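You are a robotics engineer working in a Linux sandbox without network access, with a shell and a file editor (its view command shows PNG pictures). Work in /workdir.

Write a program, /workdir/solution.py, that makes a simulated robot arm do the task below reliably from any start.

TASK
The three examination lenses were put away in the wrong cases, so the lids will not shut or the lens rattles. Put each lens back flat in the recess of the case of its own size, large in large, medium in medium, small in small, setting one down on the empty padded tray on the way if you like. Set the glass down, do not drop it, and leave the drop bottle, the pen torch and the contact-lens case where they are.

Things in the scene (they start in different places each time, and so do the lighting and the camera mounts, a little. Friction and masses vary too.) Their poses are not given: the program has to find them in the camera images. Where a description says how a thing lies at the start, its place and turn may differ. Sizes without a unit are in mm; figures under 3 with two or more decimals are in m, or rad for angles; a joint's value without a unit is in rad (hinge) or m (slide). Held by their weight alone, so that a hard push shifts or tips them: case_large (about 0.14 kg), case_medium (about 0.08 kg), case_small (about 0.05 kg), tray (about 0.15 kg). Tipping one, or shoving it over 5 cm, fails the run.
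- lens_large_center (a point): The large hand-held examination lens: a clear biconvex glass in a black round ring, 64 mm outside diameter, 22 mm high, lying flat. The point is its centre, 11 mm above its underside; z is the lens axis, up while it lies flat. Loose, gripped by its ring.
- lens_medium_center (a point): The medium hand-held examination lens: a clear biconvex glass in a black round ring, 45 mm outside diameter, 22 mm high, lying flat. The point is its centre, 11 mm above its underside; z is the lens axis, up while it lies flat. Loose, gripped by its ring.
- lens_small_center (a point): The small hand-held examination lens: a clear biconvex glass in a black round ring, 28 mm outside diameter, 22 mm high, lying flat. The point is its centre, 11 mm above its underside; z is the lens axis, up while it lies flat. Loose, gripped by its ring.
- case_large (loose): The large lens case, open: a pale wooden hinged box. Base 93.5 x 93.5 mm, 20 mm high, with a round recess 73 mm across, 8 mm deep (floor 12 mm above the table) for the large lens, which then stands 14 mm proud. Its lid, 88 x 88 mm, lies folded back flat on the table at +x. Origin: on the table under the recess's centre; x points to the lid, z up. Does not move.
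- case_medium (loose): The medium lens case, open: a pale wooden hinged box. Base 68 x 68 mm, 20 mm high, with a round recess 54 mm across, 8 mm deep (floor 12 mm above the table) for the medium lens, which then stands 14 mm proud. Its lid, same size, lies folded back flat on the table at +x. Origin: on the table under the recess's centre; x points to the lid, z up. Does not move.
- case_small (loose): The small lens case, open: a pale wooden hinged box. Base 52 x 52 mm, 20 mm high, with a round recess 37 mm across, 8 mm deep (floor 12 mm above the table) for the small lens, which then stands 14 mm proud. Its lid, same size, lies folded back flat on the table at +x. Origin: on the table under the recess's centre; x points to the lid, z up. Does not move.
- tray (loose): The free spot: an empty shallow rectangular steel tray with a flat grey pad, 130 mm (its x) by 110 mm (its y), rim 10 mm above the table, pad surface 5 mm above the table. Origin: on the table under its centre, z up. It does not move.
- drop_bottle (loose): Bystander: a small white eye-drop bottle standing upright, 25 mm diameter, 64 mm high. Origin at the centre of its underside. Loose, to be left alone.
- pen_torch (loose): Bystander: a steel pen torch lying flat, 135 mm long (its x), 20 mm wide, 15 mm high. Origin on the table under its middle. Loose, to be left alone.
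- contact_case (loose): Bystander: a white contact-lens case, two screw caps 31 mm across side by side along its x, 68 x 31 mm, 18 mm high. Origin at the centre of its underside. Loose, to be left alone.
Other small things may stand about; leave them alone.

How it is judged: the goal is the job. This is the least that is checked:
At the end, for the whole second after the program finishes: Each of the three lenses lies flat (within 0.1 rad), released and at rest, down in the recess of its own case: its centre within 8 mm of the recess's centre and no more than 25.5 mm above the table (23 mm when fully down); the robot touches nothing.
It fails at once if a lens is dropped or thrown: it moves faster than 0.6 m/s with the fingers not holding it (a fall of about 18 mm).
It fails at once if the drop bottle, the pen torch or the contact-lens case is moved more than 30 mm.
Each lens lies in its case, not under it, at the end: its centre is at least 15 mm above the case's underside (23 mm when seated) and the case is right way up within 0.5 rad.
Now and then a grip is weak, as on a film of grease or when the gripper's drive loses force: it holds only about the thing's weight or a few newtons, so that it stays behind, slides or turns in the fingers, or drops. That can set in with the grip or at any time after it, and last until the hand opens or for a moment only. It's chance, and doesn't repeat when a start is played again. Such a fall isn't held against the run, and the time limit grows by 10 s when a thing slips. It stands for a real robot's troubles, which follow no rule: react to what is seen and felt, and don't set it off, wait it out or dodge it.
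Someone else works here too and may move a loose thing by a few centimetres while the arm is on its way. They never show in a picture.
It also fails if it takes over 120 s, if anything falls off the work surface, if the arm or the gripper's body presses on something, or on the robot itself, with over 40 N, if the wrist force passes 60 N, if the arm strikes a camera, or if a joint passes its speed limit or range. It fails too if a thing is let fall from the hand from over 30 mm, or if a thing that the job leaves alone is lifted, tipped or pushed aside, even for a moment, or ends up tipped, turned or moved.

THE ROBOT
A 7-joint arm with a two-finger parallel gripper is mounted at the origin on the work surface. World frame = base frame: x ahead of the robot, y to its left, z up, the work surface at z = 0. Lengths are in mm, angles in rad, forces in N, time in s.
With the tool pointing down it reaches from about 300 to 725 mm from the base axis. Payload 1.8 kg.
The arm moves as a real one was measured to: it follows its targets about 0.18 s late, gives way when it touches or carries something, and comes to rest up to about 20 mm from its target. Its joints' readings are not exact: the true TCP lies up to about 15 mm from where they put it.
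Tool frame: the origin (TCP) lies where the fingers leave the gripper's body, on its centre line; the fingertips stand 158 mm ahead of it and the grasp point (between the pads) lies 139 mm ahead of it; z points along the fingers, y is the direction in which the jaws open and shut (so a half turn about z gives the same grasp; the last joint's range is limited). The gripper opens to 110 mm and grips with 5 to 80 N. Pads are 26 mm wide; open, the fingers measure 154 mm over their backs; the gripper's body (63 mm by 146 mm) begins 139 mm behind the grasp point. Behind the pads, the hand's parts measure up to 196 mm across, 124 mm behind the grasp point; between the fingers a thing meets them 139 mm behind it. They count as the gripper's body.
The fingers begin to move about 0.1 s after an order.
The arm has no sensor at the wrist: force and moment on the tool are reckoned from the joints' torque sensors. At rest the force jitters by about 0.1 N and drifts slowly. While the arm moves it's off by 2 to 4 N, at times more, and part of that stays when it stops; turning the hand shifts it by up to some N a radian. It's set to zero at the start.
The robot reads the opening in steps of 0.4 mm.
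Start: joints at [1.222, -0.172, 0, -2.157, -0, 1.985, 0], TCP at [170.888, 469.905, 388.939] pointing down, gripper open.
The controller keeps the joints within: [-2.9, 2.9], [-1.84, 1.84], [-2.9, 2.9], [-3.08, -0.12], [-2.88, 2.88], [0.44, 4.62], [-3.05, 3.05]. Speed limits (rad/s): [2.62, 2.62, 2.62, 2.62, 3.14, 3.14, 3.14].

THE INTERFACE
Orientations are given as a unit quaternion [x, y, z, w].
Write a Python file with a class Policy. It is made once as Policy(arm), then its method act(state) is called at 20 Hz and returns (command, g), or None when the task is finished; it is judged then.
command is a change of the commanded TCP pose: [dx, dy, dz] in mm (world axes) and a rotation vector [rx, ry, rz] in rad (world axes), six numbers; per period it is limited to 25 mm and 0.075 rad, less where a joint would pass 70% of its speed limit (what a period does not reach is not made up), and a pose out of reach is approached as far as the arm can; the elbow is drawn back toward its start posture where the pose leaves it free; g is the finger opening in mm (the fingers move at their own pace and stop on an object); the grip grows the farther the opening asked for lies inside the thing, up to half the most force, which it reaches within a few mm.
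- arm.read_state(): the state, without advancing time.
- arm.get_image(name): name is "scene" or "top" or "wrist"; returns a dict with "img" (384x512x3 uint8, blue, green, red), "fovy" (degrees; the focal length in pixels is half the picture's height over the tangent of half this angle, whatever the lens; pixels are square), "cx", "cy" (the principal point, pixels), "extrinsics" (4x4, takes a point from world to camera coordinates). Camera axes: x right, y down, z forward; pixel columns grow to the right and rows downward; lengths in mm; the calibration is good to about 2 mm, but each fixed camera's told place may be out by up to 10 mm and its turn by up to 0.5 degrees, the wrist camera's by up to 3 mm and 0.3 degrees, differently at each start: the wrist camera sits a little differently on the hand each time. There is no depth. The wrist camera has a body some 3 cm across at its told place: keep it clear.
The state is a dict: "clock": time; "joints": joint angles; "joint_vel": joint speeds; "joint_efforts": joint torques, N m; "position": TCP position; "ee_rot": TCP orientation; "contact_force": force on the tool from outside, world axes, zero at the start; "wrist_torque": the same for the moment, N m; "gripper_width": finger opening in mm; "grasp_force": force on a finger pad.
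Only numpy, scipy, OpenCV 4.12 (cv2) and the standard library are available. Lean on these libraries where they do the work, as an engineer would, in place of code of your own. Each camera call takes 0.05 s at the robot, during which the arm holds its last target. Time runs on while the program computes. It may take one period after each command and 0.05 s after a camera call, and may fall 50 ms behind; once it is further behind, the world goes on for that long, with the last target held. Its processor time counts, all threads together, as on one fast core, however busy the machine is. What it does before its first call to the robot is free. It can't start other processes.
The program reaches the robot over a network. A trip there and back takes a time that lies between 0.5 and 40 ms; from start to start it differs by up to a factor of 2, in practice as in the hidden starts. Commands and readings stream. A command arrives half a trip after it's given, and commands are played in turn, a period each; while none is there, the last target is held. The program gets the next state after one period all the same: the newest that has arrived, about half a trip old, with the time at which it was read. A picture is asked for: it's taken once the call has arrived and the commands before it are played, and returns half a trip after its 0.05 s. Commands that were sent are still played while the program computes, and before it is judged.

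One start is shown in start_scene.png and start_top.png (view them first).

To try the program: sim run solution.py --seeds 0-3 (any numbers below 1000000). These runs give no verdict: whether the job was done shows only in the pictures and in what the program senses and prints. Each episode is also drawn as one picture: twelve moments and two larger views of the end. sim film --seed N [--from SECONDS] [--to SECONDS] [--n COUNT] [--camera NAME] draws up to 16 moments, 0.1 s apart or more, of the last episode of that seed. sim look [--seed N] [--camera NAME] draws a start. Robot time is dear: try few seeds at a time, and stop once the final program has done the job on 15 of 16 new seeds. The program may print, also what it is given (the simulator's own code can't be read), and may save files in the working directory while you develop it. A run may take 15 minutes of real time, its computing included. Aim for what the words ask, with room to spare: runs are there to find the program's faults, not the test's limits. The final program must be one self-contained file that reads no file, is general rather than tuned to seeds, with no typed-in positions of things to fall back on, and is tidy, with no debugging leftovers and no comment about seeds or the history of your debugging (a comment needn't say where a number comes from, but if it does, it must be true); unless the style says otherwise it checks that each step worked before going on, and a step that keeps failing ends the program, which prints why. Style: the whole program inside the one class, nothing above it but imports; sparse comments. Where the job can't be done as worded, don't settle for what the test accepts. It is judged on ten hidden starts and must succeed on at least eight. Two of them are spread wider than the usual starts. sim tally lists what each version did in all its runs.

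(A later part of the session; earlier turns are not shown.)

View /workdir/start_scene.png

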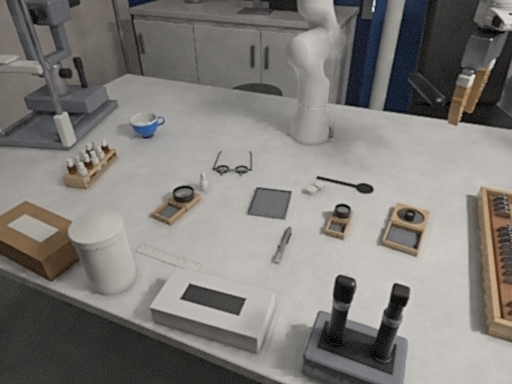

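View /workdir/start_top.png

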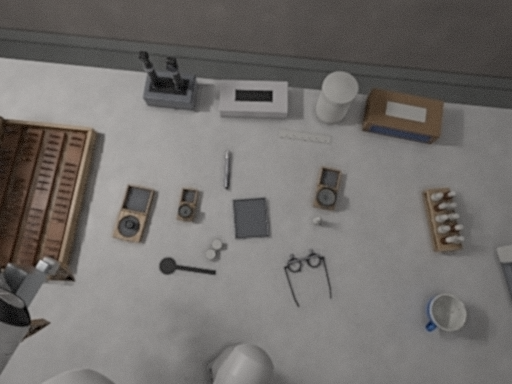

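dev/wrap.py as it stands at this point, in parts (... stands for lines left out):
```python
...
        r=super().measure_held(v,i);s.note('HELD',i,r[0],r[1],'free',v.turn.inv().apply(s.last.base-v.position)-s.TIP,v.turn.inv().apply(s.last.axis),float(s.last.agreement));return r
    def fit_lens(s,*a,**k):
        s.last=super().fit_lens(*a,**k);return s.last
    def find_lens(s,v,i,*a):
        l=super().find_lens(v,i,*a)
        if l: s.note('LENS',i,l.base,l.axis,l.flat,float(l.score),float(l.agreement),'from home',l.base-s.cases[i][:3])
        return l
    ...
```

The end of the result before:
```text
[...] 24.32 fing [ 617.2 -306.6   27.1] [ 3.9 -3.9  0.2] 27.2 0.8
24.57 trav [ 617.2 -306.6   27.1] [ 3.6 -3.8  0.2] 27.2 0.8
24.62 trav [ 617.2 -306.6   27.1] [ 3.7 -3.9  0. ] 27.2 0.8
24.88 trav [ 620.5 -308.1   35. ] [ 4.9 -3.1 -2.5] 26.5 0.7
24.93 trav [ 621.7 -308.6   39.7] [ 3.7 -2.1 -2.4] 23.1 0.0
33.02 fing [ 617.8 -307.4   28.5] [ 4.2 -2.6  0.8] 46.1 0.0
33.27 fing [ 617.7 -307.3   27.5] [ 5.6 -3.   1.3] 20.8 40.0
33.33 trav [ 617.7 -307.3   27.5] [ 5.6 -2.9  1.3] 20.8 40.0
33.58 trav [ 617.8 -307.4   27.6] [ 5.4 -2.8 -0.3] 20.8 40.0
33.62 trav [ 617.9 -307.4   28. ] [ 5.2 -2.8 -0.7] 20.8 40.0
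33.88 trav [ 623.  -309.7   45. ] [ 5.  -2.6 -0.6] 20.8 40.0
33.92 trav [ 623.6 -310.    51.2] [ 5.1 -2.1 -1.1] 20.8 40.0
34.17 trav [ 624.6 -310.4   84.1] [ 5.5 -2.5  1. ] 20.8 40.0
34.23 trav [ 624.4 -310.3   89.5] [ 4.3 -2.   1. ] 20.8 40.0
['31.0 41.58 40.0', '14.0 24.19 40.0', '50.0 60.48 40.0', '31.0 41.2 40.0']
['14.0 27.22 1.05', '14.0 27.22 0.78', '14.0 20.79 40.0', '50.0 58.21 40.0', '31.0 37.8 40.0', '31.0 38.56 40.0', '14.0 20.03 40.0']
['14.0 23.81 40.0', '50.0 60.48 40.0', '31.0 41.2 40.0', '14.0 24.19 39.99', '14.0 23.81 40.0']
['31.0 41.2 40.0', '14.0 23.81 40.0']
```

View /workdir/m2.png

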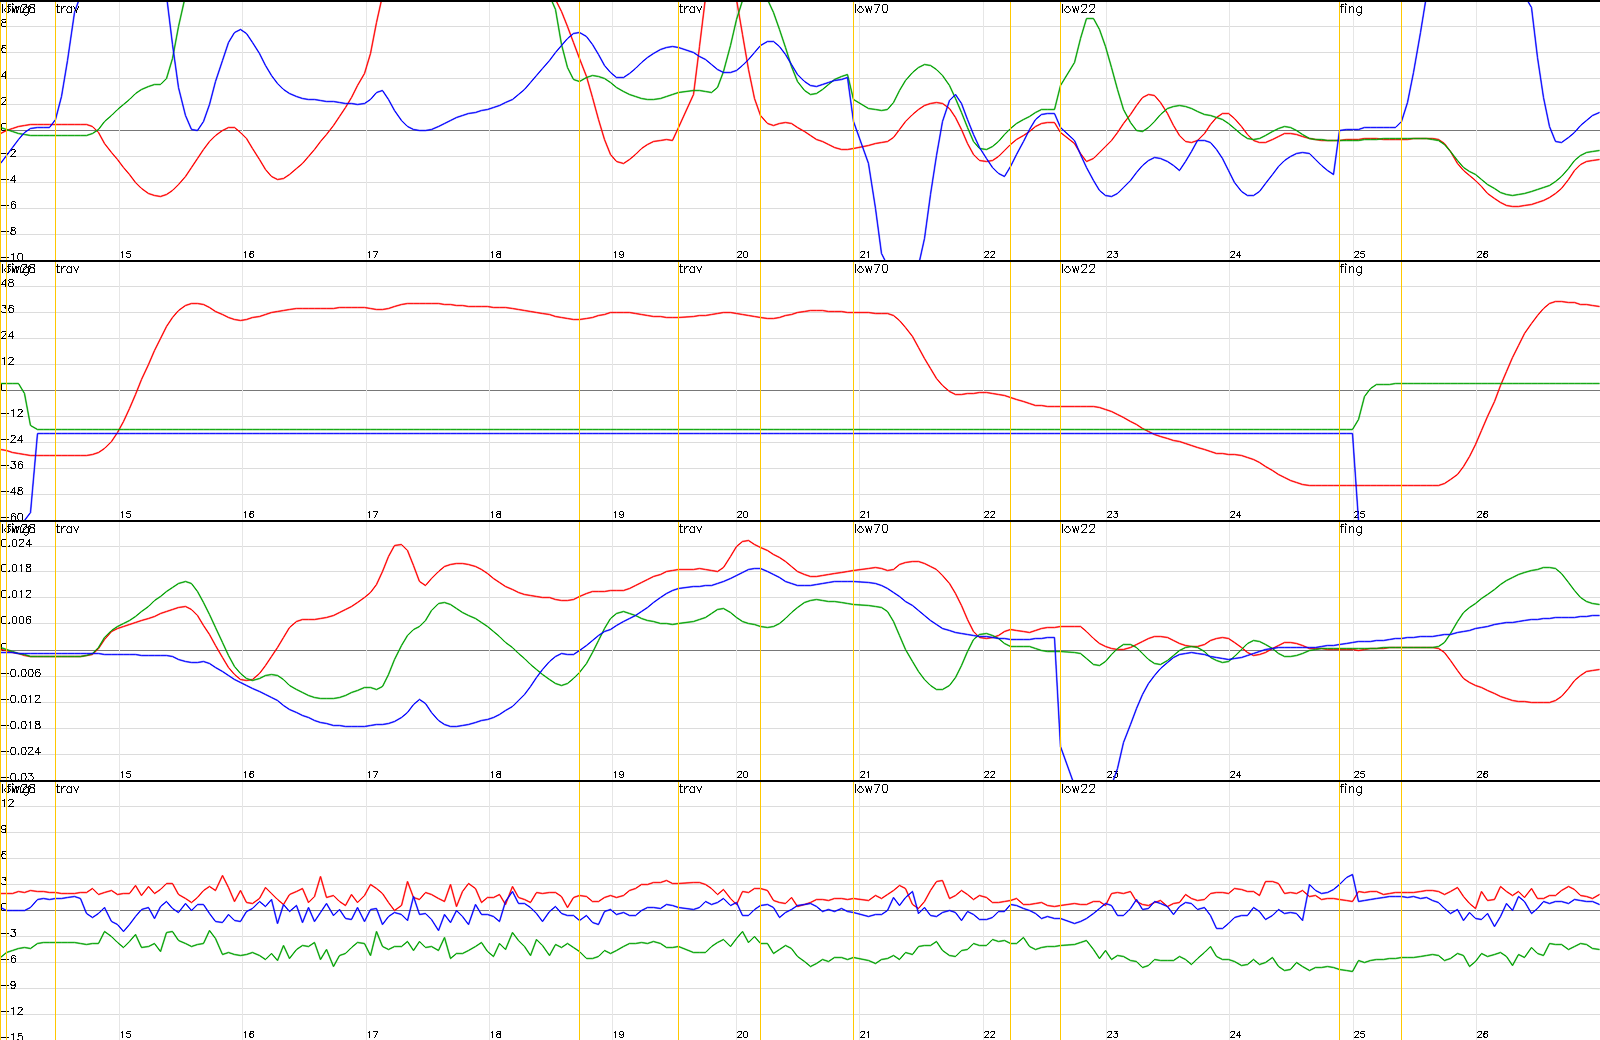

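```bash
cd /workdir; cp solution.py dev/v1.py; cat > solution.py <<'E'
from collections import deque
from types import SimpleNamespace

import cv2
import numpy as np
from scipy.optimize import least_squares
from scipy.spatial.transform import Rotation


class Policy:
    """Puts each examination lens into the case of its own size.

    Lens i belongs in case i. A case or the tray is (x, y, table height, yaw); a lens has a base
    (the centre of its underside) and an axis. All of it is kept in the frame of the joint
    readings and measured anew with the wrist camera just before it is needed.
    """

    NAMES = ("large", "medium", "small")
    LENS_RADIUS = (32.0, 22.5, 14.0)
    GLASS_RADIUS = (27.4, 18.1, 10.5)
    RECESS_RADIUS = (36.5, 27.0, 18.5)
    CASE_SIDE = (88.0, 68.0, 52.0)  # as the cameras show them
    LENS_HEIGHT, GLASS_HEIGHT = 22.0, 11.6
    CASE_HEIGHT, RECESS_FLOOR, HINGE_GAP, LID_WALL, LID_FLOOR = 20.0, 12.0, 2.0, 4.0, 4.0
    TRAY_HALF, TRAY_PAD, TRAY_RIM = (65.0, 55.0), 5.0, 10.0

    UP = np.array([0.0, 0.0, 1.0])
    TIP = np.array([0.0, 0.0, 158.0])
    TIP_TO_WRIST = 348.5
    PAD_HALF = 13.0
    GRIP_HEIGHT = 12.0  # fingertips above the underside of the lens
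    JAW_MARGIN = 9.0
    SQUEEZE = 17.0  # more than the pads give under a full grip
    TRAVEL_HEIGHT, SEARCH_HEIGHT = 98.0, 160.0
    PERIOD = 0.05
    ATTEMPTS = 6
    LINKS = ((0, 333, 0), (0, 0, -1), (0, 316, 1), (82.5, 0, 1), (-82.5, 384, -1), (0, 0, 1), (88, 0, 1))
    JOINT_SLACK = np.array([0.004, 0.010, 0.004, 0.008, 0.008, 0.018, 0.012])

    class Failed(Exception):
        """The job cannot go on."""

    class Retry(Exception):
        """This try at moving a lens did not work."""

    def __init__(self, arm):
        self.arm = arm
        self.state = None
        self.script = self.job()
        self.cases = [None] * 3
        self.lenses = [None] * 3
        self.tray = None
        self.held = None
        self.opening = 110.0
        self.camera_shift = np.zeros(3)

    def act(self, state):
        self.state = state
        try:
            return next(self.script, None)
        except self.Failed as reason:
            print(f"Stopped: {reason}")
            return None

    # The job

    def job(self):
        self.start_servo()
        self.calibrate_wrist()
        self.survey_from_top()
        unchecked = {0, 1, 2}
        failures = [0, 0, 0]
        while unchecked:
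            yield from self.inspect_cases(unchecked)
            unchecked = set()
            while not all(self.is_home(i) for i in range(3)):
                i, to_tray = self.next_move()
                try:
                    yield from self.pick(i)
                    if abs(self.held.axis[2]) < 0.7:
                        yield from self.turn_flat(i)
                    else:
                        yield from self.place(i, to_tray)
                except self.Retry as reason:
                    print(f"{self.state['clock']:.1f} s, {self.NAMES[i]} lens: {reason}")
                    failures[i] += 1
                    if self.held is not None:
                        # A falling lens may have struck one that was already home.
                        unchecked |= {j for j in range(3)
                                      if self.is_home(j) and self.distance(self.cases[j], self.pose()[0]) < 120}
                        yield from self.let_go(i)
                    if failures[i] >= self.ATTEMPTS:
                        yield from self.rise()
                        raise self.Failed(f"the {self.NAMES[i]} lens failed {failures[i]} times, last: {reason}")
        print(f"All three lenses are in their cases after {self.state['clock']:.1f} s.")

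    def inspect_cases(self, which):
        """Measures these cases and the lenses in them."""
        for j in sorted(which, key=lambda j: -self.cases[j][1]):
            for height in (self.TRAVEL_HEIGHT + 10, self.SEARCH_HEIGHT):
                yield from self.travel(self.cases[j][:2], self.upright(self.cases[j][3]), height)
                view = yield from self.look_at_rest()
                if self.measure_case(view, j):
                    break
            else:
                raise self.Failed(f"the {self.NAMES[j]} case is not where it was last seen")
            if self.is_home(j):
                self.lenses[j] = None
            found = {i: self.find_lens(view, i, self.cases[j], 20, fallen=False)
                     for i in range(3) if self.lenses[i] is None}
            found = {i: lens for i, lens in found.items() if lens is not None}
            if found:
                i = max(found, key=lambda i: found[i].score * found[i].agreement)
                self.lenses[i] = found[i]
        for i in range(3):
            if self.lenses[i] is None:
                yield from self.search(i, self.pose()[0])

    def is_home(self, i):
        lens, case = self.lenses[i], self.cases[i]
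        return (lens is not None and lens.level and self.distance(lens.base, case) < 6
                and lens.base[2] - case[2] < self.RECESS_FLOOR + 3)

    def next_move(self):
        """The lens to move now, and whether it has to wait on the tray."""
        def blocks(i, j):
            reach = self.LENS_RADIUS[i] + self.RECESS_RADIUS[j] + 12
            return i != j and self.distance(self.lenses[i].base, self.cases[j]) < reach

        astray = [i for i in range(3) if not self.is_home(i)]
        for j in astray:
            if not any(blocks(i, j) for i in astray):
                return j, False
        return next(i for i in astray if any(blocks(i, j) for j in astray)), True

    def pick(self, i):
        grip = self.choose_grip(i)
        self.opening = grip.width + 2 * self.JAW_MARGIN
        yield from self.travel(grip.point[:2], grip.turn)
        for _ in range(self.ATTEMPTS):
            view = yield from self.look_at_rest()
            if not self.measure_lens(view, i, self.lenses[i].base):
                yield from self.search(i, self.pose()[0])
                raise self.Retry("it had moved")
            grip = self.choose_grip(i)
            self.opening = grip.width + 2 * self.JAW_MARGIN
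            if (yield from self.close_in(grip.point, grip.turn)):
                break
        else:
            raise self.Retry("the hand could not be lined up with it")
        touched = yield from self.lower(grip.point, grip.turn, 28, gate=grip.point[2] + 15, tolerance=3.0)
        if touched and self.pose()[0][2] > grip.point[2] + 3.5:
            raise self.Retry("the fingers met something on the way down")
        for _ in range(3):
            yield from self.move_fingers(grip.width - self.SQUEEZE)
            width, force = self.state["gripper_width"], self.state["grasp_force"]
            if force > 20 and width < grip.width + 2:
                break
            print(f"{self.state['clock']:.1f} s, {self.NAMES[i]} lens: grip of {force:.0f} N at {width:.0f} mm")
            yield from self.move_fingers(grip.width + 2 * self.JAW_MARGIN)
            if abs(width - grip.width) > 5:
                raise self.Retry("the fingers missed it")
        else:
            raise self.Retry("the grip stays weak")
        tip, turn = self.pose()
        lens, self.lenses[i] = self.lenses[i], None
        self.held = SimpleNamespace(base=turn.inv().apply(lens.base - tip), axis=turn.inv().apply(lens.axis),
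                                    width=grip.width)
        self.held.base[1] = -self.LENS_HEIGHT / 2 * self.held.axis[1]

    def place(self, i, to_tray):
        """Sets the held lens down on the tray or in its case."""
        for allowance in (4.5, 6.0, 11.0):
            tip, turn = yield from self.line_up(i, to_tray)
            # A weak grip lets the lens slide up, so the touch may not be felt: the fingertips stop short anyway.
            top = self.tray[2] + self.TRAY_PAD if to_tray else self.cases[i][2] + self.CASE_HEIGHT
            lowest = top + 1.5 + self.PAD_HALF * abs(turn.as_matrix()[2, 0])
            end = np.r_[tip[:2], max(tip[2] - 10, lowest)]
            touched = yield from self.lower(end, turn, 22, gate=tip[2] + 13, tolerance=1.5)
            if not touched or self.pose()[0][2] < tip[2] + allowance + 3 * to_tray:
                break
        else:
            raise self.Failed(f"something is in the way of the {self.NAMES[i]} lens")
        if self.pose()[0][2] < lowest + 1:
            # Opened wide this low, the fingertips could catch the edge of the recess.
            self.held, width = SimpleNamespace(), self.held.width
            self.held = None
            yield from self.move_fingers(width + 2)
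            yield from self.glide(np.r_[self.goal[:2], self.pose()[0][2] + 8], self.turn, 25)
        yield from self.let_go(i)
        if not to_tray and not self.is_home(i):
            raise self.Retry("it did not go down into the recess")

    def line_up(self, i, to_tray):
        """Brings the held lens close above its spot; returns the hand pose that would seat it."""
        site, floor = (self.tray, self.TRAY_PAD) if to_tray else (self.cases[i], self.RECESS_FLOOR)
        yield from self.travel(site[:2], self.upright(site[3]))
        for _ in range(self.ATTEMPTS):
            view = yield from self.look_at_rest()
            base, axis = self.measure_held(view, i)
            if not (self.measure_tray(view) if to_tray else self.measure_case(view, i)):
                yield from self.travel(site[:2], self.upright(site[3]), self.SEARCH_HEIGHT)
                continue
            site = self.tray if to_tray else self.cases[i]
            turn = self.upright(site[3])
            turn = self.lean_within_reach(site, self.lean_to(turn.apply(axis)).inv()) * turn
            tip = site[:3] + floor * self.UP - turn.apply(base)
            if (yield from self.close_in(tip, turn)):
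                return tip, turn
        raise self.Failed(f"could not line the {self.NAMES[i]} lens up with its spot")

    def close_in(self, point, turn):
        """One move towards hovering just above a pose; returns True if the hand was already there."""
        tip = self.pose()[0]
        high = tip[2] > point[2] + 48
        if self.distance(point, tip) > (24 if high else 12) or (turn * self.turn.inv()).magnitude() > 0.2:
            yield from self.travel(point[:2], turn)
        elif high:
            yield from self.lower(point + 35 * self.UP, turn, 70)
        else:
            return True
        return False

    def turn_flat(self, i):
        """Deals with a lens picked up on its side, on a clear part of the table.

        Held by its round, it is set on its edge well past its balance and settles on its face.
        Held by its faces, it is laid down again where the fingers can get at its round.
        """
        spot = self.free_spot()
        outward = np.arctan2(spot[1], spot[0])
        by_round = abs(self.held.axis[0]) > 0.7
        turn = self.upright(outward, 1) * Rotation.from_euler("y", 0.98) if by_round else self.upright(0.6)
        ring = self.ring(i, turn.apply(self.held.base), turn.apply(self.held.axis))
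        tip = np.r_[spot, self.table_height(spot) - ring[:, 2].min()]
        yield from self.travel(spot, self.upright(outward, 1))
        yield from self.travel(spot, turn)
        yield from self.lower(tip + 25 * self.UP, turn, 70)
        if not (yield from self.lower(tip - 14 * self.UP, turn, 22)):
            raise self.Failed(f"the {self.NAMES[i]} lens did not meet the table")
        yield from self.let_go(i)

    def let_go(self, i):
        """Opens the fingers, gets clear and sees where the lens has come to lie."""
        self.held = None
        spot, _ = self.pose()
        self.goal = np.r_[self.goal[:2], max(self.goal[2], spot[2])] if spot[2] < 60 else spot
        yield from self.move_fingers(2 * (self.LENS_RADIUS[i] + self.JAW_MARGIN))
        yield from self.rise()
        if self.turn.apply(self.UP)[2] > -0.95:
            yield from self.travel(spot[:2], self.upright(0))
        view = yield from self.look_at_rest()
        if not self.measure_lens(view, i, spot):
            yield from self.search(i, spot)

    def search(self, i, near):
        """Looks for lens i from above, in widening steps around a point."""
        self.lenses[i] = None
        self.opening = 110.0
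        for dx, dy in ((-20, 0), (-130, 0), (-40, 220), (-40, -220), (100, 0), (-40, 440), (-40, -440)):
            spot = near[:2] + [dx, dy]
            if abs(spot[1]) > 560:
                continue
            yield from self.travel(spot, self.upright(0), self.SEARCH_HEIGHT)
            view = yield from self.look_at_rest()
            if self.measure_lens(view, i, self.goal, 185):
                return
        raise self.Failed(f"the {self.NAMES[i]} lens is nowhere to be seen")

    def choose_grip(self, i):
        """The grip, square to the lens, that keeps the fingertips clearest of everything else."""
        lens, radius = self.lenses[i], self.LENS_RADIUS[i]
        site = min(self.cases + [self.tray], key=lambda site: self.distance(site, lens.base))
        grips = []
        if lens.axis[2] > 0.7:
            lean = self.lean_within_reach(lens.base, self.lean_to(lens.axis))
            point = lens.base + self.GRIP_HEIGHT * lens.axis
            for swing in np.arange(-8, 9) * np.pi / 16:
                turn = lean * self.upright(np.clip(site[3], -0.6, 0.6) + swing, 1.7)
                grips.append(SimpleNamespace(point=point, turn=turn, width=2 * radius, cost=0.03 * abs(swing)))
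        else:
            along = np.r_[lens.axis[:2], 0] / np.hypot(*lens.axis[:2])
            lean = self.lean_within_reach(lens.base, Rotation.align_vectors([lens.axis], [along])[0])
            centre, yaw = lens.base + self.LENS_HEIGHT / 2 * lens.axis, np.arctan2(along[1], along[0])
            for swing, rise, width, cost in ((0, -5, 2 * radius, 0), (np.pi / 2, radius - 7, self.LENS_HEIGHT, 0.3)):
                turn = lean * self.upright((yaw + swing + np.pi / 2) % np.pi - np.pi / 2, 1.7)
                grips.append(SimpleNamespace(point=centre + lean.apply(rise * self.UP), turn=turn, width=width, cost=cost))
        across, out = (grid.ravel() for grid in np.meshgrid(np.linspace(-15, 15, 7), np.arange(3, 30, 3)))
        back = 1.5 * np.maximum(out - self.JAW_MARGIN - 5, 0)
        for grip in grips:
            finger = np.c_[across, grip.width / 2 + out, -back]
            points = grip.point + grip.turn.apply(np.vstack([finger, finger * [1, -1, 1]]))
            surface, bare = self.surface(points, i)
            low = bare & (grip.point[2] < surface + 16)
            grip.cost += np.maximum(surface + 2.5 - points[:, 2], 0).mean()
            grip.cost += (self.sample(lens.clutter, self.project(lens.camera, points))[:, 0] * low).mean()
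        return min(grips, key=lambda grip: grip.cost)

    # What lies where

    @staticmethod
    def distance(a, b):
        return np.hypot(a[0] - b[0], a[1] - b[1])

    @staticmethod
    def to_local(site, points):
        return Rotation.from_euler("z", -site[3]).apply(points - site[:3])

    def table_height(self, near):
        return min(self.cases, key=lambda case: self.distance(case, near))[2]

    def surface(self, points, i):
        """Height of what is known to lie under each point, lens i aside, and where that is the bare table."""
        table = self.table_height(points.mean(0))
        height = np.zeros(len(points))
        inside = (np.abs(self.to_local(self.tray, points)[:, :2]) - self.TRAY_HALF).max(1)
        height[inside < 0] = self.TRAY_RIM
        height[inside < -4] = self.TRAY_PAD
        for case, side, recess in zip(self.cases, self.CASE_SIDE, self.RECESS_RADIUS):
            x, y, _ = self.to_local(case, points).T
            in_lid = np.maximum(abs(x - side - self.HINGE_GAP), abs(y)) - side / 2
            height[(np.maximum(abs(x), abs(y)) < side / 2) | (in_lid < 0)] = self.CASE_HEIGHT
            height[np.hypot(x, y) < recess] = self.RECESS_FLOOR
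            height[in_lid < -self.LID_WALL] = self.LID_FLOOR
        for k, lens in enumerate(self.lenses):
            if k != i and lens is not None:
                height[self.distance(points.T, lens.base) < self.LENS_RADIUS[k]] = lens.base[2] + self.LENS_HEIGHT - table
        return table + height, height == 0

    def survey_from_top(self):
        self.overview = view = self.look("top")
        centre, reach = np.array([520.0, 0, 0, 0]), (240, 520)
        for j in range(3):
            self.cases[j] = self.match_case(view, j, centre, reach, np.arange(-1.2, 1.21, 0.12))
            if self.cases[j] is None:
                raise self.Failed(f"the top camera does not show the {self.NAMES[j]} case")
            self.hide_case(view, j)
        self.tray = self.match_tray(view, centre, reach, np.arange(-1.5, 1.51, 0.15))
        if self.tray is None:
            raise self.Failed("the top camera does not show the tray")

    def free_spot(self):
        """A nearby place with nothing around it, far enough out for the hand to point outward."""
        view = self.overview
        grey = np.clip(cv2.GaussianBlur(view.green, (0, 0), 1) * 170, 0, 255).astype(np.uint8)
        plain = (cv2.absdiff(grey, cv2.medianBlur(grey, 31)) < 8) & (view.visible > 0.5)
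        plain &= abs(view.green - 1) < 0.3
        room = cv2.distanceTransform(plain.astype(np.uint8), cv2.DIST_L2, 5)
        spots = np.array([[r * np.cos(a), r * np.sin(a), 0] for r in range(520, 690, 15) for a in np.arange(-0.8, 0.8, 0.025)])
        scale = np.linalg.norm(np.ptp(self.project(view.camera, spots[0] + np.array([[0, 0, 0], [0, 1.0, 0]])), axis=0))
        clear = self.sample(room, self.project(view.camera, spots))[:, 0] / scale
        for site, size in [(self.tray, 85)] + [(case, 0.7 * side) for case, side in zip(self.cases, self.CASE_SIDE)]:
            clear = np.minimum(clear, self.distance(spots.T, site) - size)
        return spots[np.argmax(np.minimum(clear, 100) - 0.03 * self.distance(spots.T, self.goal)), :2]

    def measure_tray(self, view):
        guess = np.r_[self.tray[:2], self.table_height(self.tray), self.tray[3]]
        view = SimpleNamespace(**{**vars(view), "visible": view.visible.copy()})
        for j in range(3):
            self.hide_case(view, j)
        tray = self.match_tray(view, guess, (80, 80), guess[3] + np.arange(-0.5, 0.51, 0.1))
        if tray is not None:
            self.tray = tray
        return tray is not None

    def measure_case(self, view, j):
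        case = self.match_case(view, j, self.cases[j], (75, 75), self.cases[j][3] + np.arange(-0.48, 0.5, 0.08))
        if case is None:
            return False
        outline = self.case_outline(j, self.to_local(case, view.eye))

        def model(p):
            return self.transform(outline, Rotation.from_euler("z", p[3]), p[:3])

        case, agree = self.fit_edges(view, view.warmth, model, case, (20, 20, 15, 0.3), (8, 4, 2), 0.018)
        if agree.sum() < 36 or abs(case[2]) > 22:
            return False
        # A lens lying in the case goes where the case goes.
        for lens in self.lenses:
            if lens is not None and self.distance(lens.base, self.cases[j]) < self.RECESS_RADIUS[j]:
                lens.base = lens.base + case[:3] - self.cases[j][:3]
        self.cases[j] = case
        return True

    def measure_lens(self, view, i, near, reach=62):
        """Updates lens i and what it may lie on."""
        for j in range(3):
            if self.distance(self.cases[j], near) < min(reach + self.CASE_SIDE[j], 150):
                self.measure_case(view, j)
        if self.distance(self.tray, near) < 100:
            self.measure_tray(view)
        lens = self.find_lens(view, i, near, reach)
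        if lens is not None:
            self.lenses[i] = lens
        return lens is not None

    def measure_held(self, view, i):
        """Base and axis of the held lens, from the fingertips and in tool axes; hides it in the view."""
        tip = view.position + view.turn.apply(self.TIP)
        base, axis = self.held.base, self.held.axis
        shifts = np.array([[x, 0, z] for x in np.arange(-12.0, 13) for z in (-4, 0, 4, 8)])
        bases = tip + view.turn.apply(base + shifts)
        best = self.ring_scores(view, i, bases, view.turn.apply(axis)).argmax()
        lens = self.fit_lens(view, i, bases[best], view.turn.apply(axis), (10, 10, 5, 0.2, 0.2))
        if lens.agreement > 0.45:
            seen, seen_axis = view.turn.inv().apply([lens.base - tip, lens.axis])
            if seen_axis @ axis < np.cos(0.1) and lens.agreement > 0.7:
                base, axis = seen, seen_axis
            else:
                # Distance is poorly seen: unless the lens has clearly slid, the depth of the grip counts as much.
                glass = seen + 16 * seen_axis
                ray = view.turn.inv().apply(view.eye - tip) - glass
                slid = glass[2] - (base + 16 * axis)[2]
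                base = glass - 16 * axis - (0.5 * slid * ray / ray[2] if abs(slid) < 5 else 0)
        self.hide(view, self.ring(i, tip + view.turn.apply(base), view.turn.apply(axis)))
        return base, axis

    # Lenses in a picture

    def lean_to(self, axis):
        """The shortest turn that takes straight up to this direction."""
        normal = np.cross(self.UP, axis)
        size = np.linalg.norm(normal)
        return Rotation.from_rotvec(normal * np.arctan2(size, axis[2]) / max(size, 1e-9))

    def ring(self, i, base, axis, inset=0.0):
        """Points around both outer edges of a lens."""
        angles = np.linspace(0, 2 * np.pi, 24)
        edges = [self.arc(self.LENS_RADIUS[i] - inset, height, angles, 1) for height in (0, self.LENS_HEIGHT)]
        return base + self.lean_to(axis).apply(np.vstack(edges)[:, :3])

    def lens_outline(self, i, base, axis, eye):
        """The ring's visible edges in its own axes, the lighter side on their left, and whether the glass shows.

        The first half is its two ends; the second half is the edge of the glass or else its two sides.
        """
        towards = self.lean_to(axis).inv().apply(eye - base - self.LENS_HEIGHT / 2 * axis)
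        bearing, slant = np.arctan2(towards[1], towards[0]), np.hypot(*towards[:2]) / max(towards[2], 1e-3)
        outer, inner = self.LENS_RADIUS[i] - 0.55, self.GLASS_RADIUS[i]
        near = bearing + np.linspace(-1.45, 1.45, 16)
        edges = [self.arc(outer, self.LENS_HEIGHT, near + np.pi, -1), self.arc(outer, 0, near, -1)]
        covered = slant * (self.LENS_HEIGHT - self.GLASS_HEIGHT) / (2 * inner)
        if covered < 0.65:
            near = bearing + np.linspace(-1, 1, 16) * np.arccos(covered)
            edges += [self.arc(inner, self.LENS_HEIGHT, near, 1), self.arc(inner, self.GLASS_HEIGHT, near + np.pi, 1)]
        else:
            x, y = -outer * np.sin(bearing), outer * np.cos(bearing)
            edges += [self.line([x, y, 20], [x, y, 2], 16), self.line([-x, -y, 2], [-x, -y, 20], 16)]
        return np.vstack(edges), covered < 0.65

    def ring_scores(self, view, i, bases, axis):
        """For each trial position, how much of the ring is darker than what lies beside it."""
        middle = bases.mean(0)
        outline, glass_shows = self.lens_outline(i, middle, axis, view.eye)
        edges = self.transform(outline, self.lean_to(axis), middle)
        left = np.cross(view.eye - middle, edges[:, 3:])
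        left *= 1.3 / np.linalg.norm(left, axis=1, keepdims=True)
        points = (bases - middle)[:, None] + edges[:, :3]
        light, dark = (self.project(view.camera, points + side) for side in (left, -left))
        contrast = np.clip((self.sample(view.log_green, light) - self.sample(view.log_green, dark)) / 0.3, -0.5, 1)
        seen = self.sample(view.visible, dark) * np.repeat([0.4, 1.6] if glass_shows else [1.0, 1.0], 32)
        return (contrast * seen).sum(1) / np.maximum(seen.sum(1), 44)

    def fit_lens(self, view, i, base, axis, spread=(10, 10, 5, 0.4, 0.4), reaches=(3.5, 2, 1.5)):
        outline, glass_shows = self.lens_outline(i, base, axis, view.eye)
        # In its own recess, the edge of the recess would be taken for the outside of the ring.
        if glass_shows and self.held is None and self.distance(base, self.cases[i]) < 14:
            outline = outline[32:]
        lean = self.lean_to(axis)

        def attitude(p):
            return lean * Rotation.from_rotvec([p[3], p[4], 0])

        def model(p):
            return self.transform(outline, attitude(p), p[:3])

        p, agree = self.fit_edges(view, view.green, model, np.r_[base, 0, 0], spread, reaches, 0.025)
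        lens = SimpleNamespace(base=p[:3], axis=attitude(p).apply(self.UP), level=False, glass_agrees=agree[-32:].sum())
        seen = self.sample(view.visible, self.project(view.camera, model(p)[:, :3])).sum()
        lens.agreement = agree.sum() / max(seen, 0.55 * len(agree))
        lens.score = self.ring_scores(view, i, p[None, :3], lens.axis)[0] * min(1.0, lens.glass_agrees / 24)
        return lens

    def rest_on_surface(self, view, i, lens, axis):
        """Distance is poorly seen, so the lens is moved along the line of sight until something carries it."""
        ring = self.ring(i, np.zeros(3), axis, 2.5 * axis[2])
        glass = lens.base + 16 * lens.axis
        ray = (view.eye - glass) / (view.eye - glass)[2]
        for lift in np.arange(-30.0, 16):
            base = glass + lift * ray - 16 * axis
            gap = (base[2] + ring[:, 2] - self.surface(base + ring, i)[0]).min()
            if gap > 0:
                return base - gap * ray if gap < 1.5 and lift > -14 else lens.base
        return lens.base

    def find_lens(self, view, i, near, reach, fallen=True):
        lens = self.best_lens(view, i, self.level_trials(view, i, near, reach))
        if fallen and (lens is None or lens.score < 0.7 or lens.agreement < 0.7):
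            lens = self.best_lens(view, i, self.fallen_trials(view, i, near, reach), lens)
        if lens is None:
            return None
        if lens.axis[2] > np.cos(0.2):
            base = self.rest_on_surface(view, i, lens, self.UP)
            level = self.fit_lens(view, i, base, self.UP, (3, 3, 1e-3, 1e-5, 1e-5), (2, 1.5))
            level.level = level.glass_agrees >= 0.85 * lens.glass_agrees and lens.axis[2] > np.cos(0.1)
            lens = level if level.level else lens
        if not lens.level:
            if lens.axis[2] < 0:
                lens.base, lens.axis = lens.base + self.LENS_HEIGHT * lens.axis, -lens.axis
            lens.base = self.rest_on_surface(view, i, lens, lens.axis)
        lens.camera, lens.clutter = view.camera, self.clutter(view, self.ring(i, lens.base, lens.axis))
        return lens

    def best_trial(self, view, i, centre, axis, reach):
        steps = np.arange(-reach, reach + 1, 2.0)
        bases = centre - self.LENS_HEIGHT / 2 * axis + np.stack(np.meshgrid(steps, steps, [0.0]), -1).reshape(-1, 3)
        scores = self.ring_scores(view, i, bases, axis)
        return scores.max(), bases[scores.argmax()], axis

    def level_trials(self, view, i, near, reach):
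        tiles = 42 * np.arange(-np.ceil(reach / 42 - 0.5), np.ceil(reach / 42 - 0.5) + 1)
        return [self.best_trial(view, i, np.array([near[0] + x, near[1] + y, self.table_height(near) + height]), self.UP, 20)
                for x in tiles for y in tiles for height in (14, 27)]

    def fallen_trials(self, view, i, near, reach):
        """Tries the lens leaning and on its side at the blackest places."""
        steps = np.arange(-reach, reach + 1, 3.0)
        places = np.stack(np.meshgrid(steps + near[0], steps + near[1], [self.table_height(near) + 20]), -1)[:, :, 0]
        black = (np.clip((0.5 - view.green) / 0.12, 0, 1) * view.visible).astype(np.float32)
        black = self.sample(cv2.GaussianBlur(black, (0, 0), 2), self.project(view.camera, places))
        for k, lens in enumerate(self.lenses):
            if k != i and lens is not None:
                black[self.distance(places.T, lens.base).T < self.LENS_RADIUS[k] + 3] = 0
        black = cv2.GaussianBlur(black, (0, 0), self.LENS_RADIUS[i] / 4.5)
        peaks = (black == cv2.dilate(black, np.ones((7, 7)))) & (black > 0.12)
        axes = [np.array([np.sin(tilt) * np.cos(bearing), np.sin(tilt) * np.sin(bearing), np.cos(tilt)])
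                for tilt, count in ((0.35, 6), (0.7, 10), (1.1, 12), (np.pi / 2, 20))
                for bearing in np.arange(count) * 2 * np.pi / count]
        return [self.best_trial(view, i, place, axis, 14) for place in places[peaks][np.argsort(-black[peaks])[:4]]
                for axis in axes if axis @ (view.eye - place) > 0]

    def best_lens(self, view, i, trials, known=None):
        fits = [self.fit_lens(view, i, base, axis) for _, base, axis in sorted(trials, key=lambda trial: -trial[0])[:4]]
        others = [lens for k, lens in enumerate(self.lenses) if k != i and lens is not None]

        def believable(lens):
            # Ring-like things stand about on the table, while on dark felt the outside of the ring hardly shows.
            bare = self.surface(lens.base[None], i)[1][0]
            apart = all(np.linalg.norm(lens.base - other.base) > 15 for other in others)
            return apart and lens.score > 0.58 and lens.agreement > (0.72 if bare else 0.5)

        fits = [lens for lens in fits if believable(lens)] + [known] * (known is not None)
        return max(fits, key=lambda lens: lens.score + lens.agreement, default=None)

    def clutter(self, view, ring):
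        """Where the picture has sharp edges other than the ring's and the fingers'."""
        edges = cv2.Canny(np.clip(view.green * 150, 0, 255).astype(np.uint8), 30, 60) * (view.visible > 0.5)
        hull = cv2.convexHull(self.project(view.camera, ring).astype(np.int32))
        cv2.fillConvexPoly(edges, hull, 0)
        cv2.polylines(edges, [hull], True, 0, 7)
        return np.minimum(cv2.GaussianBlur(edges.astype(np.float32) / 255, (0, 0), 4) * 8, 1)

    # Cases and tray in a picture

    def case_outline(self, j, eye):
        """The outline of the wood as seen from the eye, in case axes; the wood is on its left."""
        half = self.CASE_SIDE[j] / 2 + 0.2  # colour bleeds a little past the wood
        end = half + self.HINGE_GAP + self.CASE_SIDE[j]
        # Where a side wall shows, its foot is the outline.
        front, right, back, left = (0 if shows else self.CASE_HEIGHT
                                    for shows in (eye[0] < -half, eye[1] < -half, eye[0] > end, eye[1] > half))
        near = np.arctan2(eye[1], eye[0]) + np.linspace(-1.4, 1.4, 18)
        return np.vstack([self.line([-half, half - 3, front], [-half, 3 - half, front], 18),
                          self.line([3 - half, -half, right], [end - 3, -half, right], 30),
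                          self.line([end, 3 - half, back], [end, half - 3, back], 18),
                          self.line([end - 3, half, left], [3 - half, half, left], 30),
                          self.arc(self.RECESS_RADIUS[j] + 0.5, self.CASE_HEIGHT, near, -1)])

    def hide_case(self, view, j):
        case = self.cases[j]
        outline = self.case_outline(j, self.to_local(case, view.eye))
        self.hide(view, self.transform(outline, Rotation.from_euler("z", case[3]), case[:3])[:, :3])

    def match_case(self, view, j, guess, reach, yaws):
        side, half = self.CASE_SIDE[j], self.CASE_SIDE[j] / 2

        def wood(x, y):
            outside = np.maximum(abs(x - half - self.HINGE_GAP / 2) - side - self.HINGE_GAP / 2, abs(y) - half)
            in_lid = np.maximum(abs(x - side - self.HINGE_GAP), abs(y)) - half + self.LID_WALL + 2
            in_recess = np.hypot(x, y) - self.RECESS_RADIUS[j]
            return np.minimum(-outside, np.minimum(in_lid, in_recess))

        return self.match(view, view.warmth, 0.006, wood, 1.6 * side + 14, self.CASE_HEIGHT, guess, reach, yaws)

    def match_tray(self, view, guess, reach, yaws):
        def pad(x, y):
            return np.minimum(self.TRAY_HALF[0] - abs(x), self.TRAY_HALF[1] - abs(y)) + 2

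        return self.match(view, -view.log_green, 0.02, pad, 100, self.TRAY_PAD, guess, reach, yaws)

    def match(self, view, channel, faint, shape, radius, height, guess, reach, yaws):
        """Pose of a flat shape (a function that is positive inside it) in which the channel is high.

        The picture is laid out on the plane at this height and the directions of its edges are compared.
        """
        def slopes(image):
            return np.dstack(np.gradient(cv2.GaussianBlur(image.astype(np.float32), (0, 0), 0.9)))

        cell = 3.2 if view.fixed else 2.5
        margin = int(radius / cell)
        nx, ny = (int(r / cell) + margin for r in reach)
        corner = guess[:2] - cell * np.array([nx, ny])
        plane = np.array([[cell, 0, corner[0]], [0, cell, corner[1]], [0, 0, guess[2] + height], [0, 0, 1]])
        layers = np.dstack([channel if view.fixed else cv2.GaussianBlur(channel, (0, 0), 1.5), view.visible])
        flat = cv2.warpPerspective(layers, view.camera @ plane, (2 * nx + 1, 2 * ny + 1),
                                   flags=cv2.INTER_LINEAR | cv2.WARP_INVERSE_MAP)
        field = slopes(flat[..., 0])
        field *= cv2.erode(flat[..., 1], None)[..., None] / np.hypot(np.linalg.norm(field, axis=2, keepdims=True), faint)
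        x, y = np.meshgrid(*[np.arange(-margin, margin + 1) * cell] * 2)
        results = []
        for yaw in yaws:
            c, s = np.cos(yaw), np.sin(yaw)
            template = slopes(np.clip(shape(c * x + s * y, c * y - s * x) / cell, -0.5, 0.5))
            template /= np.linalg.norm(template, axis=2).sum()
            _, score, _, at = cv2.minMaxLoc(cv2.matchTemplate(field, template, cv2.TM_CCORR))
            results.append((score, np.r_[corner + cell * (np.array(at) + margin), guess[2], yaw]))
        score, pose = max(results, key=lambda result: result[0])
        return pose if score > 0.35 else None

    # Pictures and edge fitting

    def look_at_rest(self):
        """A wrist picture lags behind the pose told with it, so the hand has to be still."""
        tips = deque(maxlen=4)
        for _ in range(round(1.5 / self.PERIOD)):
            tips.append(self.pose()[0])
            if len(tips) == 4 and np.ptp(tips, axis=0).max() < 0.6:
                break
            yield self.step()
        return self.look()

    def look(self, name="wrist"):
        shot = self.arm.get_image(name)
        image = shot["img"].astype(np.float32)
        rows, columns = image.shape[:2]
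        table_colour = np.percentile(image[rows // 4:3 * rows // 4:4, ::4], 60, (0, 1)).astype(np.float32)
        blue, green, red = cv2.split(image / table_colour)
        view = SimpleNamespace(fixed=name != "wrist", visible=np.zeros((rows, columns), np.float32))
        view.visible[3:-3, 3:-3] = 1
        view.green = cv2.GaussianBlur(green, (0, 0), 0.5)
        view.log_green = np.log(view.green + 0.05)
        view.blue = cv2.GaussianBlur(blue, (0, 0), 0.6)
        view.warmth = cv2.GaussianBlur(red - blue, (0, 0), 0.7)
        extrinsics = np.array(shot["extrinsics"], float)
        if not view.fixed:
            tool = np.linalg.inv(extrinsics) @ self.mount
            view.position, view.turn = tool[:3, 3], Rotation.from_matrix(tool[:3, :3])
            extrinsics[:3, 3] += self.mount[:3, :3] @ self.camera_shift
        focal = rows / 2 / np.tan(np.radians(shot["fovy"]) / 2)
        view.camera = np.array([[focal, 0, shot["cx"]], [0, focal, shot["cy"]], [0, 0, 1]]) @ extrinsics[:3]
        view.eye = np.linalg.inv(extrinsics)[:3, 3]
        if not view.fixed:
            half = self.state["gripper_width"] / 2
            finger = np.array([[x, half + y, z] for x in (-self.PAD_HALF, self.PAD_HALF)
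                               for y, z in ((0, 158), (2, 158), (22, 118), (41, 76), (43, 20), (0, 20))])
            for side in (1, -1):
                self.hide(view, view.position + view.turn.apply(finger * [1, side, 1]))
        return view

    def hide(self, view, points):
        hull = cv2.convexHull(self.project(view.camera, points).round().astype(np.int32))
        cv2.fillConvexPoly(view.visible, hull, 0)
        cv2.polylines(view.visible, [hull], True, 0, 2 if view.fixed else 4)

    def calibrate_wrist(self):
        """Corrects the wrist camera's told place by where it sees the open fingers."""
        tool = np.eye(4)
        tool[:3, :3], tool[:3, 3] = Rotation.from_quat(self.state["ee_rot"]).as_matrix(), self.state["position"]
        self.mount = self.arm.get_image("wrist")["extrinsics"] @ tool
        view = self.look()
        view.visible[:] = 1
        half, far = self.state["gripper_width"] / 2, -self.PAD_HALF
        edges = np.vstack([self.line([-10, -half, 158], [10, -half, 158], 12),
                           self.line([far, -half, 100], [far, -half, 153], 20),
                           self.line([10, half, 158], [-10, half, 158], 12),
                           self.line([far, half, 153], [far, half, 100], 20)])

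        def model(shift):
            return self.transform(edges, view.turn, view.position + view.turn.apply(shift))

        shift, agree = self.fit_edges(view, -view.blue, model, np.zeros(3), (2, 2, 2), (7, 4, 2), 0.02)
        if agree.sum() > 36 and np.linalg.norm(shift) < 6:
            self.camera_shift = shift

    def fit_edges(self, view, channel, model, start, spread, reaches, least_step):
        """Fits a model's edges to the falls in a channel; returns the parameters and which points agree."""
        p = np.array(start, float)
        for reach in reaches:
            edges = model(p)
            pixels = self.project(view.camera, edges[:, :3])
            along = self.project(view.camera, edges[:, :3] + 0.1 * edges[:, 3:]) - pixels
            normal = along[:, ::-1] * [-1, 1] / np.linalg.norm(along, axis=1, keepdims=True)
            offsets = np.arange(-reach - 1, reach + 1.1, 0.5)
            profile = self.sample(channel, pixels[:, None] + normal[:, None] * offsets[:, None], cv2.INTER_CUBIC)
            fall = profile[:, :-2] - profile[:, 2:]
            peak = fall[:, 1:-1].argmax(1) + 1
            a, b, c = (fall[np.arange(len(peak)), peak + k] for k in (-1, 0, 1))
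            found = pixels + normal * (offsets[peak + 1] + 0.25 * (a - c) / np.minimum(a - 2 * b + c, -1e-6))[:, None]
            usable = (b > least_step) & (b >= np.maximum(a, c)) & (self.sample(view.visible, found)[:, 0] > 0.99)

            def misses(q):
                return ((self.project(view.camera, model(q)[:, :3]) - found) * normal).sum(1)

            p = least_squares(lambda q: np.r_[misses(q)[usable], (q - start) / spread], p, x_scale=spread,
                              loss="cauchy", f_scale=max(reach / 6, 0.4), max_nfev=12, ftol=1e-4).x
        return p, usable & (abs(misses(p)) < 0.9)

    @staticmethod
    def project(camera, points):
        rays = points @ camera[:, :3].T + camera[:, 3]
        return rays[..., :2] / rays[..., 2:]

    @staticmethod
    def sample(channel, pixels, method=cv2.INTER_LINEAR):
        return cv2.remap(channel, pixels.reshape(len(pixels), -1, 2).astype(np.float32), None, method)

    @staticmethod
    def line(a, b, count):
        """Edge points, each a row of position and direction."""
        direction = np.subtract(b, a) / np.linalg.norm(np.subtract(b, a))
        return np.c_[np.linspace(a, b, count), np.tile(direction, (count, 1))]

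    @staticmethod
    def arc(radius, height, angles, sense):
        c, s = np.cos(angles), np.sin(angles)
        return np.stack([radius * c, radius * s, np.full_like(c, height), -sense * s, sense * c, np.zeros_like(c)], 1)

    @staticmethod
    def transform(edges, turn, origin):
        matrix = turn.as_matrix().T
        return np.hstack([edges[:, :3] @ matrix + origin, edges[:, 3:] @ matrix])

    # Motion

    @staticmethod
    def upright(yaw, limit=0.6):
        return Rotation.from_euler("xz", [np.pi, np.clip(yaw, -limit, limit)])

    def lean_within_reach(self, point, lean):
        """As much of this lean of the hand as leaves the wrist where the arm can put it."""
        for share in (1, 0.75, 0.5, 0.25):
            part = Rotation.from_rotvec(share * lean.as_rotvec())
            if 260 < np.hypot(*(point[:2] + self.TIP_TO_WRIST * part.apply(self.UP)[:2])) < 730:
                return part
        return Rotation.identity()

    def pose(self):
        """Position of the fingertips and orientation of the hand."""
        turn = Rotation.from_quat(self.state["ee_rot"])
        return self.state["position"] + turn.apply(self.TIP), turn

    def start_servo(self):
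        self.goal, self.turn = self.pose()
        self.sent = np.array(self.state["position"], float), self.turn
        self.trim = np.zeros(6)
        self.trail = deque([(self.goal, self.turn)], maxlen=5)

    def jacobian(self, point):
        frame, columns = np.eye(4), []
        for (a, d, twist), angle in zip(self.LINKS, self.state["joints"]):
            c, s, ct = np.cos(angle), np.sin(angle), 1 - abs(twist)
            frame = frame @ [[c, -s, 0, a], [s * ct, c * ct, -twist, -twist * d],
                             [s * twist, c * twist, ct, ct * d], [0, 0, 0, 1]]
            columns.append(np.r_[np.cross(frame[:3, 2], point - frame[:3, 3]), frame[:3, 2]])
        return np.array(columns).T

    def step(self, gain=0.0):
        """One command towards the goal, with integral action and a push against each joint's friction."""
        empty = self.state["grasp_force"] < 0.3 and self.state["gripper_width"] < self.opening + 5
        if self.held is not None and empty:
            raise self.Retry("it slipped out of the fingers")
        tip, turn = self.pose()
        self.trail.append((self.goal, self.turn))
        late, now = (np.r_[p - tip, (r * turn.inv()).as_rotvec()] for p, r in (self.trail[0], self.trail[-1]))
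        limit = np.array([35, 35, 25, 0.12, 0.12, 0.12])
        self.trim = np.clip(self.trim + gain * late, -limit, limit)
        jacobian = self.jacobian(tip)
        offset = self.trim + jacobian @ (self.JOINT_SLACK * np.tanh(np.linalg.pinv(jacobian) @ now / 0.011))
        wanted = Rotation.from_rotvec(offset[3:]) * self.turn
        shift = self.goal + offset[:3] - wanted.apply(self.TIP) - self.sent[0]
        spin = (wanted * self.sent[1].inv()).as_rotvec()
        shift, spin = shift / max(1, np.linalg.norm(shift) / 24), spin / max(1, np.linalg.norm(spin) / 0.07)
        self.sent = self.sent[0] + shift, Rotation.from_rotvec(spin) * self.sent[1]
        return np.r_[shift, spin], self.opening

    def glide(self, goal, turn, speed):
        start, first = self.goal, self.turn
        spin = (turn * first.inv()).as_rotvec()
        length = np.linalg.norm(goal - start)
        seconds = max(1.5 * length / speed, 0.075 * np.sqrt(length), 1.5 * abs(spin[2]), 2.5 * np.hypot(*spin[:2]))
        for u in np.linspace(0, 1, int(seconds / self.PERIOD) + 2)[1:]:
            share = u * u * (3 - 2 * u)
            self.goal, self.turn = start + share * (goal - start), Rotation.from_rotvec(share * spin) * first
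            yield self.step()

    def rise(self):
        height = self.table_height(self.goal) + self.TRAVEL_HEIGHT
        if self.goal[2] < height - 10:
            yield from self.glide(np.r_[self.goal[:2], height], self.turn, 120)

    def travel(self, spot, turn, height=TRAVEL_HEIGHT):
        yield from self.rise()
        radius = np.hypot(*spot)
        spot = spot * np.clip(radius, 320, 760) / radius
        yield from self.glide(np.r_[spot, self.table_height(spot) + height], turn, 360)
        for count in range(30):
            if count > 4 and np.linalg.norm(self.goal - self.pose()[0]) < 10:
                break
            yield self.step(0.08 * (count > 4))

    def lower(self, goal, turn, speed, gate=-np.inf, tolerance=0.0):
        """Lowers the fingertips to the goal, or until they touch, which it returns.

        At the gate height it waits until they are within the tolerance of the goal sideways.
        """
        heights, forces, waited = deque(maxlen=4), [], 0.0
        lag = self.pose()[0][2] - self.goal[2]
        for _ in range(round(10 / self.PERIOD)):
            tip = self.pose()[0]
            heights.append(tip[2])
            forces.append(self.state["contact_force"][2])
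            push, sunk = forces[-1] - np.median(forces), heights[0] - tip[2]
            behind = tip[2] - self.goal[2] - lag
            if push > 8 or sunk < 0.5 and (push > 3 and behind > 3 or behind > 22):
                return True
            if tip[2] - 1.4 * sunk < goal[2] + 0.3:
                return False
            rate = np.clip(3 * (min(tip[2], self.goal[2]) - goal[2]), speed / 3.5, speed)
            if gate < tip[2] < gate + 6 and self.distance(tip, goal) > tolerance and waited < 2.5:
                rate, waited = 2.0, waited + self.PERIOD
            sideways = goal[:2] - self.goal[:2]
            self.goal = self.goal + np.r_[sideways / max(1, np.hypot(*sideways) / 2), -rate * self.PERIOD]
            spin = (turn * self.turn.inv()).as_rotvec()
            self.turn = Rotation.from_rotvec(spin / max(1, np.linalg.norm(spin) / 0.015)) * self.turn
            yield self.step(0.08 * np.array([1, 1, 0, 1, 1, 1]))
        raise self.Failed("the arm does not follow its way down")

    def move_fingers(self, opening):
        self.opening = opening
        widths = deque(maxlen=4)
        for count in range(40):
            yield self.step()
            widths.append(self.state["gripper_width"])
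            if count > 6 and np.ptp(widths) < 0.5:
                return
E
cat > dev/ed6.py <<'E'
from edit import *
rep('''            self.held, width = SimpleNamespace(), self.held.width
            self.held = None
            yield from self.move_fingers(width + 2)
''','''            self.held = None
            yield from self.move_fingers(2 * self.LENS_RADIUS[i] + 2)
''')
rep('''axis=turn.inv().apply(lens.axis),
                                    width=grip.width)''','axis=turn.inv().apply(lens.axis))')
done()
E
python3 dev/ed6.py
sed -i 's/^import pickle,time.*/import pickle,time\nnp.set_printoptions(suppress=True)/; s/l.flat/l.level/; s/def find_lens(s,v,i,\*a):/def find_lens(s,v,i,*a,**k):/; s/super().find_lens(v,i,\*a)/super().find_lens(v,i,*a,**k)/; s/.held.,s.held,.touch./"held",s.held is not None,"touch"/; s/k\[.gate.\]-/k.get("gate",goal[2]+27)-/' dev/wrap.py
cat > dev/t5.py <<'E'
from off import *
import re
# replay every logged wrist picture without a lens in the hand
for f in runs()[int(sys.argv[1]):int(sys.argv[2])]:
  L,I,N=load(f);p=mk();p.use(I[0]);p.calibrate_wrist();p.use(I[2]);p.survey_from_top();print(f,p.camera_shift)
  for k in range(3): p.use(I[3+k]);p.measure_case(p.look(),int(np.argsort([-c[1] for c in p.cases])[k]))
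  fl=p.fit_lens;F=[]
  def fit(*a,**k):
    l=fl(*a,**k);F.append((l,tiltof(l)));return l
  p.fit_lens=fit
  for n in N:
    m=re.match(r'\S+ #(\d+) LENS (\d) \[([^\]]*)\]',n)
    if not m: continue
    k,i,b=int(m[1]),int(m[2]),np.array(m[3].split(),float)
    p.use(I[k]);v=p.look();t=time.time();p.lenses=[None]*3;F.clear();ok=p.measure_lens(v,i,b);l=p.lenses[i]
    if not ok: print(k,i,'none',b);continue
    ft=max(F[:-1],key=lambda x:x[0].score+x[0].agreement)
    if not l.level or p.distance(l.base,p.cases[i])<14 or len(F)>5 or ft[1]>.05: print(k,i,(l.base-p.cases[i][:3]),l.axis,l.level,'s %.2f a %.2f g %d/%d freetilt %.3f  t %.2f'%(l.score,l.agreement,l.glass_agrees,ft[0].glass_agrees,ft[1],time.time()-t),len(F))
E
python3 dev/t5.py 0 7
cat > dev/t6.py <<'E'
from off import *
L,I,N=load(runs()[2]);p=mk();p.use(I[0]);p.calibrate_wrist();p.use(I[2]);p.survey_from_top();O=[]
for k in range(3): p.use(I[3+k]);v=p.look();p.measure_case(v,k)
p.use(I[4]);p.measure_lens(p.look(),0,p.cases[1]);p.start_servo();print(p.free_spot())
for k in (14,15,16,17,18,19,20,24):
    p.use(I[k]);v=p.look();t=time.time();p.lenses[2]=None;ok=p.measure_lens(v,2,v.position,185);l=p.lenses[2];b=cv2.resize(I[k]['img'],None,fx=2,fy=2)
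    if ok:
        g=p.choose_grip(2);print(k,l.base,l.axis,round(l.score,2),round(l.agreement,2),round(time.time()-t,2),g.point,g.width,round(g.cost,2))
        for u in p.project(v.camera,p.ring(2,l.base,l.axis)): cv2.circle(b,tuple((u*2+.5).round().astype(int)),1,(0,0,255),-1)
    else: print(k,None,time.time()-t)
    O.append(b[:450,:700])
mont(O,2)
E
python3 dev/t6.py
```

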